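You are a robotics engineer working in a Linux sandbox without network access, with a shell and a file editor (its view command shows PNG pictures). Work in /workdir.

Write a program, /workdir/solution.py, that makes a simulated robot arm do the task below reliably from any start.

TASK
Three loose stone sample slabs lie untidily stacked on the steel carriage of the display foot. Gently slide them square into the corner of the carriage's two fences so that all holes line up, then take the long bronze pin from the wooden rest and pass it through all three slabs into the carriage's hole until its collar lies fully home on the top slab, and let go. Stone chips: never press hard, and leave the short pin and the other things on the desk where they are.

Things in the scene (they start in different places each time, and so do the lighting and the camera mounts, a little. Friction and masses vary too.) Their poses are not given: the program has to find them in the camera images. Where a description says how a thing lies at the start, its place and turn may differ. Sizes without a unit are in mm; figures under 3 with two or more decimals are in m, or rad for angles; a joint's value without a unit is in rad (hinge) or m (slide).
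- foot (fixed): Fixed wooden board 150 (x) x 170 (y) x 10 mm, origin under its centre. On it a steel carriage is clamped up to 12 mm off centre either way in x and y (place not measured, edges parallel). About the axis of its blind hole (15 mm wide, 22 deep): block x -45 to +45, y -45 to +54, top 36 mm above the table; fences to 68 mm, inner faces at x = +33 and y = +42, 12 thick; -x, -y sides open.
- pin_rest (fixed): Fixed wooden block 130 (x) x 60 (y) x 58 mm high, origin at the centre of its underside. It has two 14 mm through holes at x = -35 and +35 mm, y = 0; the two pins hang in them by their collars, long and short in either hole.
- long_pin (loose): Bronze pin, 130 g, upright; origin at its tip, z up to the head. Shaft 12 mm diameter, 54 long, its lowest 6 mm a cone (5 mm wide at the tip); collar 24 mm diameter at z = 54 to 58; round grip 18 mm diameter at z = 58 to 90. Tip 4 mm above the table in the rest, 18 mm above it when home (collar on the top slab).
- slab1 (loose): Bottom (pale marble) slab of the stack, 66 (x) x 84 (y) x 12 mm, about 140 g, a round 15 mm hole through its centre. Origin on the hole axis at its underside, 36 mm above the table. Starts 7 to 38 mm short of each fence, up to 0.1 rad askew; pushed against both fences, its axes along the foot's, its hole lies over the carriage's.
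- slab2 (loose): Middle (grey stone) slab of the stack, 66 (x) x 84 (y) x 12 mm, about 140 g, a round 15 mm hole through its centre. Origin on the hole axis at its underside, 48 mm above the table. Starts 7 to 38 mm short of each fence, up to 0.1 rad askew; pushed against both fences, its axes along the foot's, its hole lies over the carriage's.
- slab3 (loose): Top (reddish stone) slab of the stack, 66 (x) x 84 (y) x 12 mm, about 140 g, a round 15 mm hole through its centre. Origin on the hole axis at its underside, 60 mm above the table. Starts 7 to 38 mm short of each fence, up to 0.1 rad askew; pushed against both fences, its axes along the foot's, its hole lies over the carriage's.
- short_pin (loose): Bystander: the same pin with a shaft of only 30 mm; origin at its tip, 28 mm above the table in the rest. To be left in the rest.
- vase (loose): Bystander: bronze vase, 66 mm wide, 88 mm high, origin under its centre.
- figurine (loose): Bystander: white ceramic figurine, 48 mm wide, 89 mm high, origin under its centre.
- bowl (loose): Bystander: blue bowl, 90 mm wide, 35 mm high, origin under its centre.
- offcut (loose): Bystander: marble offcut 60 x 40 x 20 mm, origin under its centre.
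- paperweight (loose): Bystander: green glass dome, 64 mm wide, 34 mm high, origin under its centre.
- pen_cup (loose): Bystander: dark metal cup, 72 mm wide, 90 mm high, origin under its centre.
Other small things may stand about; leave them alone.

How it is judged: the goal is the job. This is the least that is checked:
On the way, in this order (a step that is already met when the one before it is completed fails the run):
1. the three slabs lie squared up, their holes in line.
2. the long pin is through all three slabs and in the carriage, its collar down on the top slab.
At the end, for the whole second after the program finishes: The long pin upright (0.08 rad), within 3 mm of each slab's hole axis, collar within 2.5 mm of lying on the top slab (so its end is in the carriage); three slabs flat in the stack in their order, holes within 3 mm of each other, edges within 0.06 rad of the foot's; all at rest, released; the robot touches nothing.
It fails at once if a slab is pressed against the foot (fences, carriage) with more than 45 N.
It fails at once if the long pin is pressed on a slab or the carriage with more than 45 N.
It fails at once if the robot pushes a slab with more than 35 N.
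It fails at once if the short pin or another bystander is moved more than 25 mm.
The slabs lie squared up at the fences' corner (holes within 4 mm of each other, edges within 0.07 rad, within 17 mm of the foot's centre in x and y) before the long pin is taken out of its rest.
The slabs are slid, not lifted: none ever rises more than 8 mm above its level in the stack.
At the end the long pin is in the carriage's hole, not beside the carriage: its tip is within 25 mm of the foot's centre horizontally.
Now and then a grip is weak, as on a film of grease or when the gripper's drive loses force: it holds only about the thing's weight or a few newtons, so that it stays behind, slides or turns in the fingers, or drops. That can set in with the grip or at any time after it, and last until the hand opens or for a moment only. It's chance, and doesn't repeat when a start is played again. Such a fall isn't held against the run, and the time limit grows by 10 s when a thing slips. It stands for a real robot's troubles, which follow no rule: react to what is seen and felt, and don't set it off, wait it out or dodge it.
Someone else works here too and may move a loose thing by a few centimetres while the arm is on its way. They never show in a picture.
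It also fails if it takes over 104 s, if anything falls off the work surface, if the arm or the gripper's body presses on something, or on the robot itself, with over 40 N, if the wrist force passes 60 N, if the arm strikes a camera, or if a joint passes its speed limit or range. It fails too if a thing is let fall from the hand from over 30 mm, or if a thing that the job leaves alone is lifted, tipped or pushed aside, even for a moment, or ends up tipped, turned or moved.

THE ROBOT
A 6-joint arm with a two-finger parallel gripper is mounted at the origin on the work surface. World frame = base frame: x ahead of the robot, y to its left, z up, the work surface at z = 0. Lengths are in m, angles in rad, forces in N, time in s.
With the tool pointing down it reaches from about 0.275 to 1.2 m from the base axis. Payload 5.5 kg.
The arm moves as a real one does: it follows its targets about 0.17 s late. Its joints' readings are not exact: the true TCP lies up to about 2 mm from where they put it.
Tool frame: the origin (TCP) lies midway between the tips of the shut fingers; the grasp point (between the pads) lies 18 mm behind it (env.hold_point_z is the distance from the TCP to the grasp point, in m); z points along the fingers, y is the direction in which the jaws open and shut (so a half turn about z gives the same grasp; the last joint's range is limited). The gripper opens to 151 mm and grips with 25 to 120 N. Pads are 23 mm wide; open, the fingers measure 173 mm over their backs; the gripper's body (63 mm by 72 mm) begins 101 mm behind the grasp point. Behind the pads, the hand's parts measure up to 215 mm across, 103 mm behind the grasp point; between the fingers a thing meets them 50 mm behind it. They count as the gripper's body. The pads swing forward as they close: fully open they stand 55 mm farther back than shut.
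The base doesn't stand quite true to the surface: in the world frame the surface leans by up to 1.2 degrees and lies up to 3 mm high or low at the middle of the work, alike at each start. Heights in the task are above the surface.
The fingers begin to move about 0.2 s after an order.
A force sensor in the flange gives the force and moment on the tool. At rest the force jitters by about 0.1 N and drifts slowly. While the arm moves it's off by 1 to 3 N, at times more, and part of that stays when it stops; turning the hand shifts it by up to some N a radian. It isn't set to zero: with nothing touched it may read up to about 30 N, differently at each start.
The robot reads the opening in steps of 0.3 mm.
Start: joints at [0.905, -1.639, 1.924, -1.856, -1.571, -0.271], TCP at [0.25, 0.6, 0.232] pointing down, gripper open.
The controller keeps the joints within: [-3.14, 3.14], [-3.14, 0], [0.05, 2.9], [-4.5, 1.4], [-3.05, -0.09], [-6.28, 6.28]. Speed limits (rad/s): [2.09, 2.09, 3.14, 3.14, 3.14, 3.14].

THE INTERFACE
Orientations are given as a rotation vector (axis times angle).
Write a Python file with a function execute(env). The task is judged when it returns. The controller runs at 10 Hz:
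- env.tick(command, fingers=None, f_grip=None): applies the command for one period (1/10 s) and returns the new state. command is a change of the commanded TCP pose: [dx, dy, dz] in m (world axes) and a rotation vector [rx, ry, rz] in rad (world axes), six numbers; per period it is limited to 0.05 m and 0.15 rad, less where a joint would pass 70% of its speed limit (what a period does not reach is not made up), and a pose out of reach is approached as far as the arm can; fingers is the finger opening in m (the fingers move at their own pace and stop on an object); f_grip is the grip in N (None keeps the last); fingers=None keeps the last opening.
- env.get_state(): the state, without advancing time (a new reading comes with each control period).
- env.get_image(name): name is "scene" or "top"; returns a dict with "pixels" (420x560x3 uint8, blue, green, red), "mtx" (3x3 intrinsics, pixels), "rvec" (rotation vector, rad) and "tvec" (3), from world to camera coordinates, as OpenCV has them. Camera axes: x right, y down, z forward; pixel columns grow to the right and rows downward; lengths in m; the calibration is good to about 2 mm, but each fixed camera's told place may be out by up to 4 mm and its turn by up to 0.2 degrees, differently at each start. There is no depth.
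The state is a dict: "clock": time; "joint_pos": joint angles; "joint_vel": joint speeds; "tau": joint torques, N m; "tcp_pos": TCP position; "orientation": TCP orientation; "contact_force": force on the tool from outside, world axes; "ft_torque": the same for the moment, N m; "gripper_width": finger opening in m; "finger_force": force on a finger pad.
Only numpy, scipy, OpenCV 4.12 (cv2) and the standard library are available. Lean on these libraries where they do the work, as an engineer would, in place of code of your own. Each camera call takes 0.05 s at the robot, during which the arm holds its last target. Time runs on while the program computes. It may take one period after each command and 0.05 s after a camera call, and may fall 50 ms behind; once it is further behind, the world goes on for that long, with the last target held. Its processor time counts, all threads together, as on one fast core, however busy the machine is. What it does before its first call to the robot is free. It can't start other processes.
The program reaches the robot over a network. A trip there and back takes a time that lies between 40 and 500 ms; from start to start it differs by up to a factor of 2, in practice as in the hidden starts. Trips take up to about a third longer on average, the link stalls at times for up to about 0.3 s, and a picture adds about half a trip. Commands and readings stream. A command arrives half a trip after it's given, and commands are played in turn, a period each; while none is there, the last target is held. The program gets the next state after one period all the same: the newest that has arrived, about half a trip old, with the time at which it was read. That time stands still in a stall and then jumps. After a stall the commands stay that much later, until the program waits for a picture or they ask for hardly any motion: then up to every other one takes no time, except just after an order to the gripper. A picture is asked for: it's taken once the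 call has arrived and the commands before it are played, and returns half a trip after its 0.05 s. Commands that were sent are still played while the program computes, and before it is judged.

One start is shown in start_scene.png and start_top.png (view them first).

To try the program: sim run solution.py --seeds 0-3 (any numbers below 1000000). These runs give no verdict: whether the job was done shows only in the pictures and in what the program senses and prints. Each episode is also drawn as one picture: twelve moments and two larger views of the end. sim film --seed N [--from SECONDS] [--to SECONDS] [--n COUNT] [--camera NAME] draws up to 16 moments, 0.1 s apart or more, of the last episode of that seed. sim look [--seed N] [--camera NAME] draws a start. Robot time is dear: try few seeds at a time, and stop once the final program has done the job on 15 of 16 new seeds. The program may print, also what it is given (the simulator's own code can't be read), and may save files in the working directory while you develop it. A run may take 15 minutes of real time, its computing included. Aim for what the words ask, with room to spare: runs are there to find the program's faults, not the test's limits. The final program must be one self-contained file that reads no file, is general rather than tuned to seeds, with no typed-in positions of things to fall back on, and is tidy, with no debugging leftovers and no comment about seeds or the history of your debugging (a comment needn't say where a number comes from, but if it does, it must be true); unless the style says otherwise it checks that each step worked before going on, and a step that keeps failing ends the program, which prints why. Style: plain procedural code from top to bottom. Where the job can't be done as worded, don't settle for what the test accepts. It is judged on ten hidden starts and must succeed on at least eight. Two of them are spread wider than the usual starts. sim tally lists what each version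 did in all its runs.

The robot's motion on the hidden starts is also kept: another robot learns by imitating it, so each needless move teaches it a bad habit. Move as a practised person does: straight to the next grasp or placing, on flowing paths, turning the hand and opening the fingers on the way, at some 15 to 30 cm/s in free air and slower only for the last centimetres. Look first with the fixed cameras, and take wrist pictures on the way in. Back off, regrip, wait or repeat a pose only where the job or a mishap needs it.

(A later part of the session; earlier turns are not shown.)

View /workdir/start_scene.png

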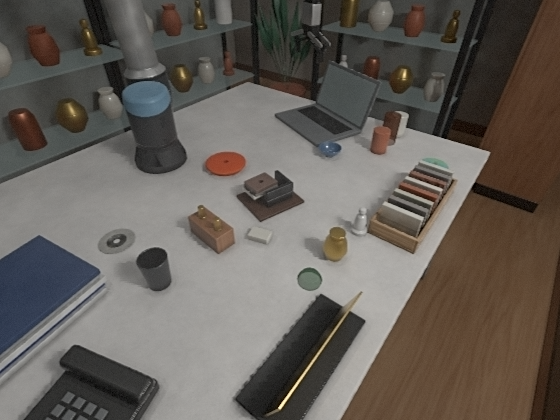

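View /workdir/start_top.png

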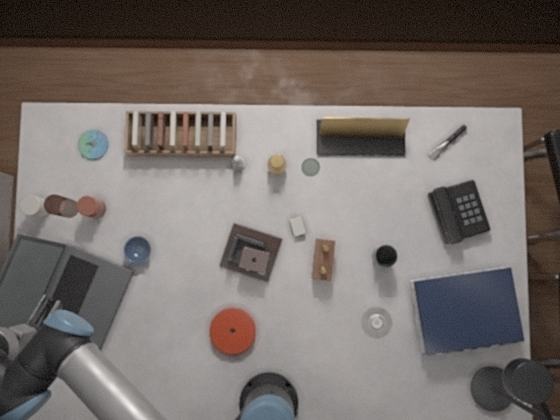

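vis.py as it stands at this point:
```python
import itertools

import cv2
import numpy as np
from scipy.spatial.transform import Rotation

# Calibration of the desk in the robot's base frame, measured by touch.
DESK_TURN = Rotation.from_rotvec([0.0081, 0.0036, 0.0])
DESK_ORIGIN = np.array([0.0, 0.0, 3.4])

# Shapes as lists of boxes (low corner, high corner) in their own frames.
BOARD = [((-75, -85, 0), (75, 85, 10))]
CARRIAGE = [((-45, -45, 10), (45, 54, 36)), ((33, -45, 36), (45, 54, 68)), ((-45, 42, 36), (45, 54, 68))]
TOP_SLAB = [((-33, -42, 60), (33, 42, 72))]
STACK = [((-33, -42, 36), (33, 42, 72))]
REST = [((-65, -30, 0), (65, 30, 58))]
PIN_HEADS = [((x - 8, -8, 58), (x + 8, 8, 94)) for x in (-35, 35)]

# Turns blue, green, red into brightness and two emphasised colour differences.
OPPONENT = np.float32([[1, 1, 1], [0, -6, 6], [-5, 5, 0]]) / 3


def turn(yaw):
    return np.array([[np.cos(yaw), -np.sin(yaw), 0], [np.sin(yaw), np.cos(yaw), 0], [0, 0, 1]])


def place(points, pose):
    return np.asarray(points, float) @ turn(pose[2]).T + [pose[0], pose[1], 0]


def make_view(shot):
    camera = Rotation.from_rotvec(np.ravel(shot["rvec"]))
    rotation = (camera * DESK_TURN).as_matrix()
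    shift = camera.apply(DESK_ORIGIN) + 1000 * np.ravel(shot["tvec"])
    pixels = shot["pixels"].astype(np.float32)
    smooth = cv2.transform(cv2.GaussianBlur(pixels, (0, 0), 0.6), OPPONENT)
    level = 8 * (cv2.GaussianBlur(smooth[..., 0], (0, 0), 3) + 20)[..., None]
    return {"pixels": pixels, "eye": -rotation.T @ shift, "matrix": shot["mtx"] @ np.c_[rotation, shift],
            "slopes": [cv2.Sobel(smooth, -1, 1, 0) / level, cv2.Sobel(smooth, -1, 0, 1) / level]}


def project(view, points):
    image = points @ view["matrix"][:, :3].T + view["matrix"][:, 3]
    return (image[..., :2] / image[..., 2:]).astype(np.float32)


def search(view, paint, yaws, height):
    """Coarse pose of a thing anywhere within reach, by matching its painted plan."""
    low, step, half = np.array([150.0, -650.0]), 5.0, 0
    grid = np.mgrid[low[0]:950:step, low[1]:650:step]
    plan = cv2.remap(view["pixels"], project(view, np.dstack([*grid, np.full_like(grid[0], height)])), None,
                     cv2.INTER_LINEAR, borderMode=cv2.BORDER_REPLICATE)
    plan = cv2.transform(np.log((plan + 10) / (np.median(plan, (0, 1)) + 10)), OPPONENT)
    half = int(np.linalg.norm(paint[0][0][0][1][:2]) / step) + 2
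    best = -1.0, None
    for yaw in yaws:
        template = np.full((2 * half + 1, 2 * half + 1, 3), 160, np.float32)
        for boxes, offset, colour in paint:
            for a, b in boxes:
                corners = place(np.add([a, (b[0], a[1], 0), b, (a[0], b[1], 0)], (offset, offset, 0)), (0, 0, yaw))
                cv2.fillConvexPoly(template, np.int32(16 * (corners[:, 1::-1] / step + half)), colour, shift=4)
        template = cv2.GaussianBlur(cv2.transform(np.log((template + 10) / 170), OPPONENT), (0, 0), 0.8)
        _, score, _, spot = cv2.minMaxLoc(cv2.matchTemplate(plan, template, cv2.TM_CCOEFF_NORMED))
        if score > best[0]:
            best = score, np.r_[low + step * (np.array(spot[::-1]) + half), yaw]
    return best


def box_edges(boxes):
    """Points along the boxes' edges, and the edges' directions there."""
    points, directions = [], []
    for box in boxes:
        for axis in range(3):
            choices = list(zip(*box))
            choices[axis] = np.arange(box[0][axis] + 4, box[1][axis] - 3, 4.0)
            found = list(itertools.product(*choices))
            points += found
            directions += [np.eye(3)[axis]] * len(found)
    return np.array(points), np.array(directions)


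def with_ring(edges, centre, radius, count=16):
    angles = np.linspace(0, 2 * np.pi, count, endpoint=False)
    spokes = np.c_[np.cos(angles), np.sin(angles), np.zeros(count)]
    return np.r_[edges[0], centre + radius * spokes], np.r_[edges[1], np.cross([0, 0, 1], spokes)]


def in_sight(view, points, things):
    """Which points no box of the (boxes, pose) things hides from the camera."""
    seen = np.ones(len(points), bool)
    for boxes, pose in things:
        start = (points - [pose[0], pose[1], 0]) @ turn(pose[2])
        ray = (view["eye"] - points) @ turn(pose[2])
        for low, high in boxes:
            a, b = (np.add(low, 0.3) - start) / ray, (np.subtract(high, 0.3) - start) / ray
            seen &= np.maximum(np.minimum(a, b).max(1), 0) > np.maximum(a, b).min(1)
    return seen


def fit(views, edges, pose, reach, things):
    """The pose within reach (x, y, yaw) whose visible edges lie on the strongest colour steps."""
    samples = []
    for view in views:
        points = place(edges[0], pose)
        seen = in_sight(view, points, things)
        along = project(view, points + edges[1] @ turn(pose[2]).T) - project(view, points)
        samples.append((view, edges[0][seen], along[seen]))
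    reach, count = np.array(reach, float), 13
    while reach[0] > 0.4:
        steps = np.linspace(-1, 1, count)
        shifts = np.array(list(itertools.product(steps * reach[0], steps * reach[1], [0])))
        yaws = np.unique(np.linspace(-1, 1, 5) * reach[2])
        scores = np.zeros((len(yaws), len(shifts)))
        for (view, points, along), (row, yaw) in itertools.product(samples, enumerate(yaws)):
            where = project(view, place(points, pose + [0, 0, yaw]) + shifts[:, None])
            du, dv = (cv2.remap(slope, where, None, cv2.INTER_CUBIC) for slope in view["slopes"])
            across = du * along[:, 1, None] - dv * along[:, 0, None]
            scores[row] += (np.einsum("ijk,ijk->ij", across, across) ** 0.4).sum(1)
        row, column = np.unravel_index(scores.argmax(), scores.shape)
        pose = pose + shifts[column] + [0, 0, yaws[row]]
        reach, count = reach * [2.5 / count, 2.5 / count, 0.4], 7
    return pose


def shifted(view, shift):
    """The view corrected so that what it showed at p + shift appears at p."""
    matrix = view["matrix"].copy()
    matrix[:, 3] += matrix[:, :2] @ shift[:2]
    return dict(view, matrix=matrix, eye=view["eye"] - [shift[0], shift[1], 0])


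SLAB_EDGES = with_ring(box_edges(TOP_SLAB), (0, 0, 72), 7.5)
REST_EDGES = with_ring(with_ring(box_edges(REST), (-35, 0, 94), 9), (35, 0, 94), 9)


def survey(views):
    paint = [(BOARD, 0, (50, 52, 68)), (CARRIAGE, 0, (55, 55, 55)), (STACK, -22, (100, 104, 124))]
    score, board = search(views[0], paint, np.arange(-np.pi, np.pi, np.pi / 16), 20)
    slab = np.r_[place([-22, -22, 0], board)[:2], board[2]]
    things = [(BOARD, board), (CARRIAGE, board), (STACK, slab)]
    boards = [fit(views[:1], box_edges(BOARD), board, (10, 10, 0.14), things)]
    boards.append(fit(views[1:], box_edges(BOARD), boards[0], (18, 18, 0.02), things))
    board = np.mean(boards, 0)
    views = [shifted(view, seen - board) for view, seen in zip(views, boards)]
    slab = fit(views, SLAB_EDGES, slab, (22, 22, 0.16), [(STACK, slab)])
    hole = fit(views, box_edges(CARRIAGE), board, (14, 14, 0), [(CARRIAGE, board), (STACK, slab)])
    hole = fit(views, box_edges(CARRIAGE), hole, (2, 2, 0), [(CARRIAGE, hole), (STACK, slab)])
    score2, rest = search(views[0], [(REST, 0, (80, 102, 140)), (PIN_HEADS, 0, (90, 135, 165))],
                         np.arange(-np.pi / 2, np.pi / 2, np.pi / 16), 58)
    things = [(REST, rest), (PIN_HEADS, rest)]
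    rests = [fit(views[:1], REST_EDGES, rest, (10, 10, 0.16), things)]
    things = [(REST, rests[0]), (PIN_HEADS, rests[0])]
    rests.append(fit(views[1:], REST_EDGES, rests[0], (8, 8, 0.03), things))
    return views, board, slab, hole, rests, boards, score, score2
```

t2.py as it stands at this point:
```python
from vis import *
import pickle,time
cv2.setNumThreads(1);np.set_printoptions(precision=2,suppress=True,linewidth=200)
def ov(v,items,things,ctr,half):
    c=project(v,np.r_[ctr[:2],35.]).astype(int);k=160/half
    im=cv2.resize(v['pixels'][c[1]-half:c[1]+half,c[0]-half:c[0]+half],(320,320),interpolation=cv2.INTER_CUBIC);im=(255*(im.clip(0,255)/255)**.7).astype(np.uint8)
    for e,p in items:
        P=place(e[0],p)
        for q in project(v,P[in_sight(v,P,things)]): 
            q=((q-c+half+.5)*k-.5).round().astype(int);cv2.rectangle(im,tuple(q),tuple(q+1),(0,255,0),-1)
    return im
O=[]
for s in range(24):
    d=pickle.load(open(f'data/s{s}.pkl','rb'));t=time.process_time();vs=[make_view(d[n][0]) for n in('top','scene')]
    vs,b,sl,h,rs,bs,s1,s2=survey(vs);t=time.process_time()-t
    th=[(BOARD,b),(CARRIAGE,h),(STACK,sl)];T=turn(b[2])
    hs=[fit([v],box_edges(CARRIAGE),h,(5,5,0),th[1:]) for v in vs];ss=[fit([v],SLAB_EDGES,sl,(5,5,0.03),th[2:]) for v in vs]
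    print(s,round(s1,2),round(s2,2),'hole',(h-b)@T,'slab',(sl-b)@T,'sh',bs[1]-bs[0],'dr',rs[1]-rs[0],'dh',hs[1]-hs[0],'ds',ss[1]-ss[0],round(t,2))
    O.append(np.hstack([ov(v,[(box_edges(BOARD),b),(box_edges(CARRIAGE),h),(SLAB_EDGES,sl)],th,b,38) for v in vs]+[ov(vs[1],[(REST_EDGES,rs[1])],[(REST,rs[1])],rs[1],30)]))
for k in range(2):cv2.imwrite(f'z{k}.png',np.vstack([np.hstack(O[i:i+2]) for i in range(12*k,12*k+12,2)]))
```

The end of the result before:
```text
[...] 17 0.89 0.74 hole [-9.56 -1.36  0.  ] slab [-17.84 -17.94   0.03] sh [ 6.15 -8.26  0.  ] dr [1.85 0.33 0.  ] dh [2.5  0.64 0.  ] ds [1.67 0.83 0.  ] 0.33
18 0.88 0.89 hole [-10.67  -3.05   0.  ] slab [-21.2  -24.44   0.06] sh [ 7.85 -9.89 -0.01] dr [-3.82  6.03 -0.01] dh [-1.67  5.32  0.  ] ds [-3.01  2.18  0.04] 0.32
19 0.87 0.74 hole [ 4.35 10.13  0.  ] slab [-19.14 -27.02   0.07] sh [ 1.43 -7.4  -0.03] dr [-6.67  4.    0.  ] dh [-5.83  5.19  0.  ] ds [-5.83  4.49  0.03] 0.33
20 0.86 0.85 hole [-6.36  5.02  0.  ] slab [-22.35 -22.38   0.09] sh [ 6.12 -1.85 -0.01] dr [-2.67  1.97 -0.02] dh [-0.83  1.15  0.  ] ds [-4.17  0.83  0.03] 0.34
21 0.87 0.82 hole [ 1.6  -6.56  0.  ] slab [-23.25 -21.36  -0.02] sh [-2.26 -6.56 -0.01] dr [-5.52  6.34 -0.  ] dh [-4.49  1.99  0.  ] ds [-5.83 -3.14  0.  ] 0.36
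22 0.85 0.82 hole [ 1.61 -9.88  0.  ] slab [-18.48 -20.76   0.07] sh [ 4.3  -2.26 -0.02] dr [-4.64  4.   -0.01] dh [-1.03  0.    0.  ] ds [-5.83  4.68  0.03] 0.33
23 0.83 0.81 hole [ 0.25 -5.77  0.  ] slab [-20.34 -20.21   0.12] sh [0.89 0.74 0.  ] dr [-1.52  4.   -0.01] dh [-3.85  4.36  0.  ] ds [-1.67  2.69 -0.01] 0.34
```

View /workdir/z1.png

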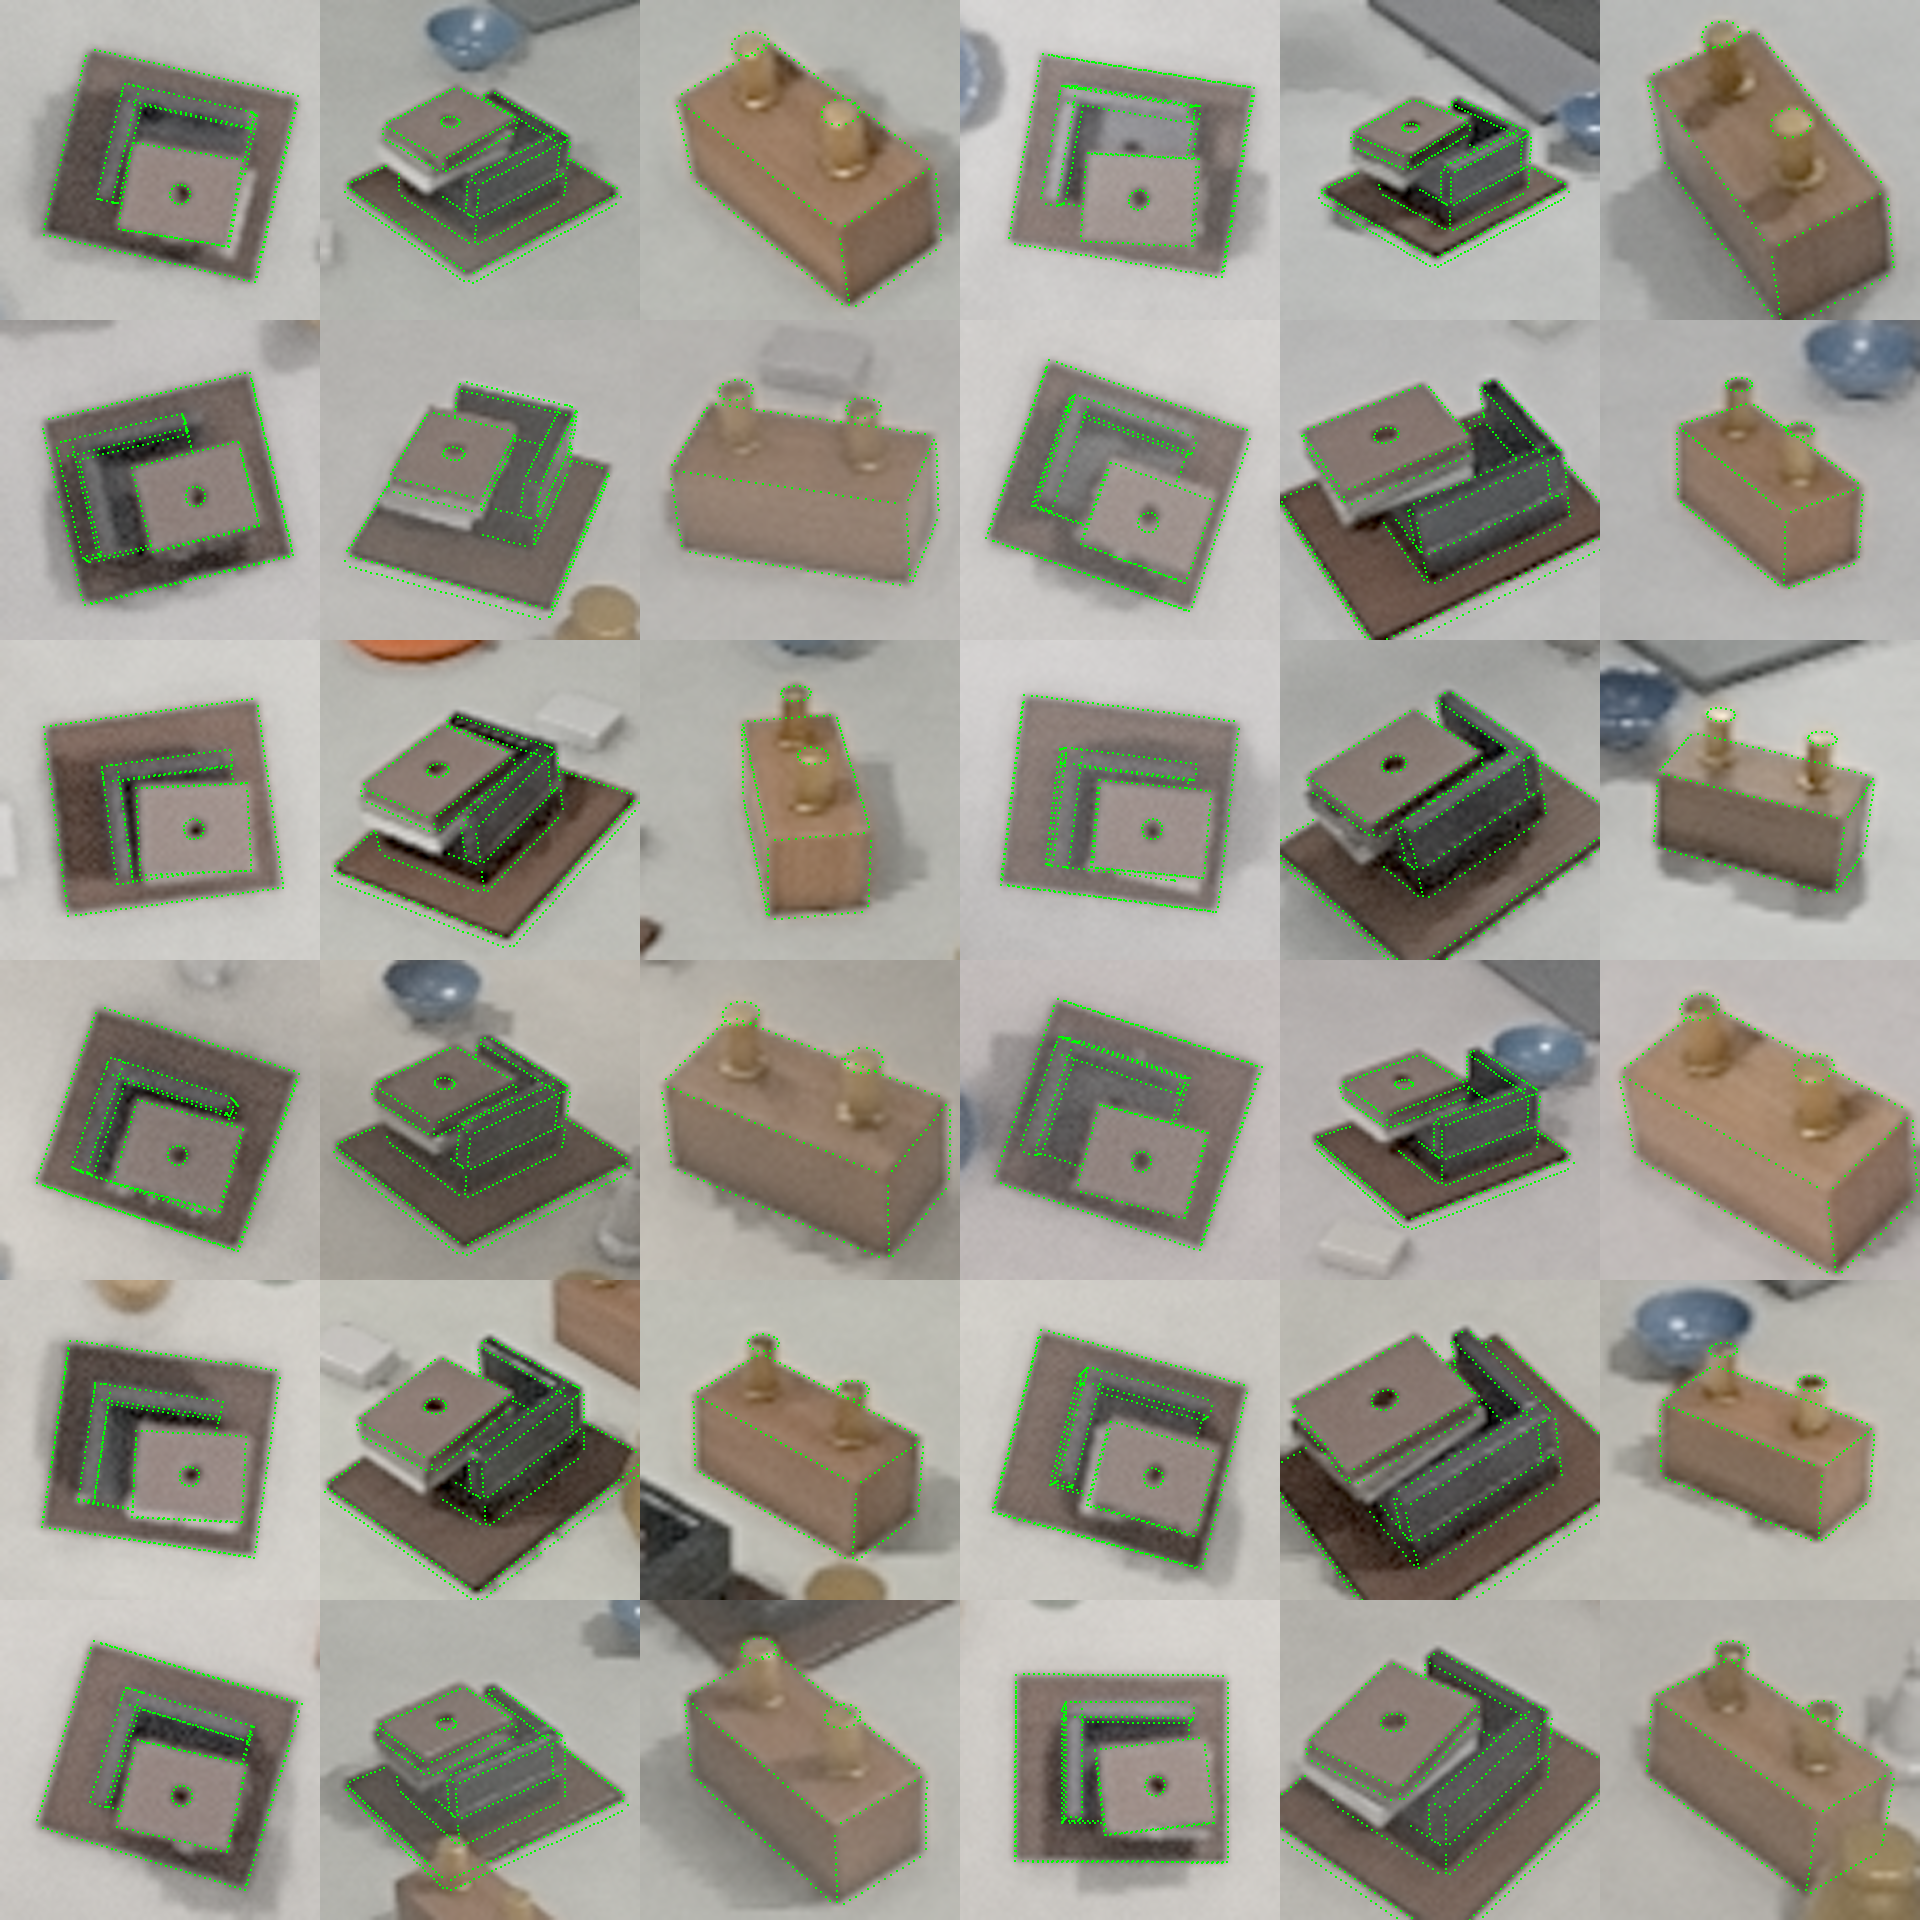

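```bash
cd /workdir; python3 - <<'E'
s=open('vis.py').read()
s=s.replace('''def in_sight(view, points, things):
    """Which points no box of the (boxes, pose) things hides from the camera."""''','''def in_sight(view, points, things, outline=False):
    """Which points no box of the (boxes, pose) things hides; for an outline, none lies behind either."""''')
s=s.replace('''            seen &= np.maximum(np.minimum(a, b).max(1), 0) > np.maximum(a, b).min(1)''','''            enter, leave = np.minimum(a, b).max(1), np.maximum(a, b).min(1)
            seen &= (enter > leave) | ((leave < 0) & (not outline))''')
s=s.replace('0.3) - start','0.02) - start').replace('reach, things):','reach, things, outline=False):').replace('in_sight(view, points, things)\n','in_sight(view, points, things, outline)\n')
s=s.replace('0.14), things)','0.14), things, True)').replace('0.02), things)','0.02), things, True)')
s=s.replace('''    level = 8 * (cv2.GaussianBlur(smooth[..., 0], (0, 0), 3) + 20)[..., None]
''','').replace(' / level',' / 8')
s=s.replace('''(np.einsum("ijk,ijk->ij", across, across) ** 0.4).sum(1)''','''np.log1p(np.linalg.norm(across, axis=2) / 8).sum(1)''')
s=s.replace('''SLAB_EDGES =''','''def line_edges(*paths):
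    points, directions = [], []
    for path in paths:
        for a, b in zip(np.array(path[:-1], float), path[1:]):
            length = np.linalg.norm(b - a)
            for distance in np.arange(4, length - 3, 4):
                points.append(a + (b - a) * distance / length)
                directions.append((b - a) / length)
    return np.array(points), np.array(directions)


FENCE_PLAN = [(33, -45), (45, -45), (45, 54), (-45, 54), (-45, 42), (33, 42), (33, -45)]
CARRIAGE_EDGES = line_edges([(x, y, 68) for x, y in FENCE_PLAN], [(-45, -45, 10), (45, -45, 10), (45, 54, 10)],
                            *([(x, y, 36 if abs(x) == 33 or y == 42 else 10), (x, y, 68)] for x, y in FENCE_PLAN[:-1]))
SLAB_EDGES =''').replace('box_edges(CARRIAGE)','CARRIAGE_EDGES').replace('(14, 14, 0)','(12, 12, 0)')
s=s.replace("with_ring(box_edges(TOP_SLAB), (0, 0, 72), 7.5)","with_ring(line_edges([(-33, -42, 72), (33, -42, 72), (33, 42, 72), (-33, 42, 72), (-33, -42, 72)]), (0, 0, 72), 7.5)")
open('vis.py','w').write(s)
E
sed -i 's/box_edges(CARRIAGE)/CARRIAGE_EDGES/g' t2.py; OMP_NUM_THREADS=1 python3 t2.py
```

View /workdir/z1.png

```text
0 0.91 0.84 hole [10.73  8.81  0.  ] slab [-19.87 -25.64   0.03] sh [-10.01   0.41   0.01] dr [ 4.    3.18 -0.  ] dh [0.64 0.83 0.  ] ds [0.32 1.15 0.  ] 0.32
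1 0.86 0.88 hole [-11.98  -6.51   0.  ] slab [-19.91 -38.05   0.01] sh [0.   4.55 0.01] dr [  4.84 -10.09   0.05] dh [ 0.   -0.51  0.  ] ds [-0.64  5.51 -0.01] 0.34
2 0.89 0.77 hole [10.24  0.97  0.  ] slab [-18.73 -24.04  -0.08] sh [-7.15  2.26  0.01] dr [-0.33 -0.64 -0.01] dh [ 0.32 -5.64  0.  ] ds [ 1.35 -3.14  0.02] 0.34
3 0.85 0.78 hole [10.74  3.17  0.  ] slab [-18.06 -20.31  -0.05] sh [-0.89  3.    0.  ] dr [ 1.15 -2.48  0.01] dh [-1.15 -0.64  0.  ] ds [ 1.86 -3.01 -0.01] 0.33
4 0.87 0.88 hole [ 6.35 10.99  0.  ] slab [-20.55 -21.8    0.06] sh [-0.59  2.74 -0.02] dr [-1.97  1.97 -0.  ] dh [ 1.67 -1.03  0.  ] ds [-0.64  0.83 -0.02] 0.32
5 0.86 0.85 hole [12.85  3.61  0.  ] slab [-18.79 -22.08   0.09] sh [-1.3  -1.96 -0.01] dr [2.67 0.   0.  ] dh [-5.45  3.97  0.  ] ds [1.35 0.   0.01] 0.33
6 0.9 0.87 hole [-10.77 -10.48   0.  ] slab [-20.22 -21.68  -0.05] sh [0.74 3.74 0.02] dr [ 1.33  0.33 -0.  ] dh [ 1.03 -0.83  0.  ] ds [2.31 0.   0.02] 0.33
7 0.85 0.82 hole [-0.54 -4.97  0.  ] slab [-17.05 -24.56   0.03] sh [ 0.26  5.85 -0.02] dr [-1.15 -1.85 -0.01] dh [-1.67  3.01  0.  ] ds [-0.83 -2.69  0.01] 0.33
8 0.87 0.84 hole [-4.61 -1.69  0.  ] slab [-19.41 -25.16  -0.08] sh [ 4.7  -0.56 -0.  ] dr [ 3.36 -4.37  0.01] dh [ 5.51 -2.82  0.  ] ds [ 1.35 -2.69  0.01] 0.33
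9 0.86 0.87 hole [-1.86  0.89  0.  ] slab [-19.46 -21.64   0.08] sh [-8.59  0.74  0.02] dr [0.82 0.82 0.01] dh [0.32 0.83 0.  ] ds [-0.83  1.99 -0.01] 0.32
10 0.9 0.85 hole [0.76 2.62 0.  ] slab [-19.69 -22.9   -0.04] sh [1.7  1.71 0.01] dr [1.19 1.15 0.01] dh [1.99 0.32 0.  ] ds [0.32 0.   0.02] 0.32
11 0.85 0.87 hole [ 1.54 -3.7   0.  ] slab [-19.16 -19.27   0.01] sh [ 2.24 -1.29 -0.01] dr [ 1.33 -0.33 -0.01] dh [ 1.35 -1.15  0.  ] ds [ 0.32 -1.35 -0.01] 0.32
12 0.9 0.8 hole [ -4.38 -14.26   0.  ] slab [-20.1  -21.78   0.05] sh [ 3.74 -9.41  0.03] dr [ 1.15  2.85 -0.01] dh [0.51 4.17 0.  ] ds [ 1.67 -2.31  0.04] 0.32
13 0.84 0.86 hole [11.55 -3.59  0.  ] slab [-18.66 -22.84   0.1 ] sh [-5.44 -3.74 -0.01] dr [0.82 2.48 0.  ] dh [3.85 0.32 0.  ] ds [4.17 0.32 0.01] 0.32
14 0.85 0.82 hole [1.73 5.53 0.  ] slab [-19.11 -23.85   0.01] sh [0.56 1.15 0.  ] dr [-0.64 -1.7   0.01] dh [-1.86  4.87  0.  ] ds [ 0.   -0.83  0.03] 0.32
15 0.88 0.86 hole [11.85  6.39  0.  ] slab [-17.16 -23.95   0.01] sh [ 2.41 -3.26 -0.  ] dr [ 0.18  0.64 -0.02] dh [-2.5  -0.32  0.  ] ds [ 0.32 -1.67 -0.02] 0.31
16 0.86 0.88 hole [ -8.58 -11.9    0.  ] slab [-19.17 -22.88  -0.11] sh [5.18 5.11 0.02] dr [ 2.48 -1.66 -0.01] dh [0.32 0.96 0.  ] ds [ 2.31 -0.83  0.01] 0.32
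17 0.89 0.75 hole [-10.84  -2.44   0.  ] slab [-18.21 -19.84   0.03] sh [ 6.74 -6.12 -0.  ] dr [ 1.33 -1.97  0.  ] dh [ 0.51 -2.18  0.  ] ds [ 1.03 -1.67  0.01] 0.32
18 0.88 0.89 hole [-10.67  -5.16   0.  ] slab [-18.99 -25.13   0.07] sh [ 4.15 -3.89 -0.02] dr [ 0.    0.   -0.01] dh [0.83 0.83 0.  ] ds [ 1.03 -1.67  0.03] 0.33
19 0.87 0.75 hole [9.3  8.48 0.  ] slab [-18.3  -27.33   0.08] sh [-5.18 -1.15 -0.03] dr [ 0.   -1.97  0.  ] dh [-2.82  5.    0.  ] ds [ 0.   -0.64  0.03] 0.32
20 0.86 0.85 hole [-4.66  3.08  0.  ] slab [-18.27 -25.04   0.04] sh [ 2.11  1.58 -0.02] dr [ 1.85 -1.33 -0.02] dh [ 2.69 -1.67  0.  ] ds [ 0.83 -1.35  0.05] 0.31
21 0.87 0.83 hole [ 6.04 -6.26  0.  ] slab [-18.59 -22.7    0.01] sh [-6.74 -4.01 -0.01] dr [-1.15  3.63 -0.  ] dh [ 0.83 -1.35  0.  ] ds [0.32 0.   0.01] 0.33
22 0.85 0.82 hole [  1.15 -11.63   0.  ] slab [-18.7  -20.1    0.04] sh [-2.14  2.74  0.02] dr [ 1.66 -1.   -0.01] dh [-1.35 -0.83  0.  ] ds [ 1.35 -0.64  0.02] 0.31
23 0.83 0.81 hole [ 0.19 -6.    0.  ] slab [-18.16 -21.68   0.11] sh [-1.85  2.85  0.01] dr [ 0.97  2.15 -0.01] dh [-0.51  1.03  0.  ] ds [ 1.15  1.35 -0.01] 0.32
```

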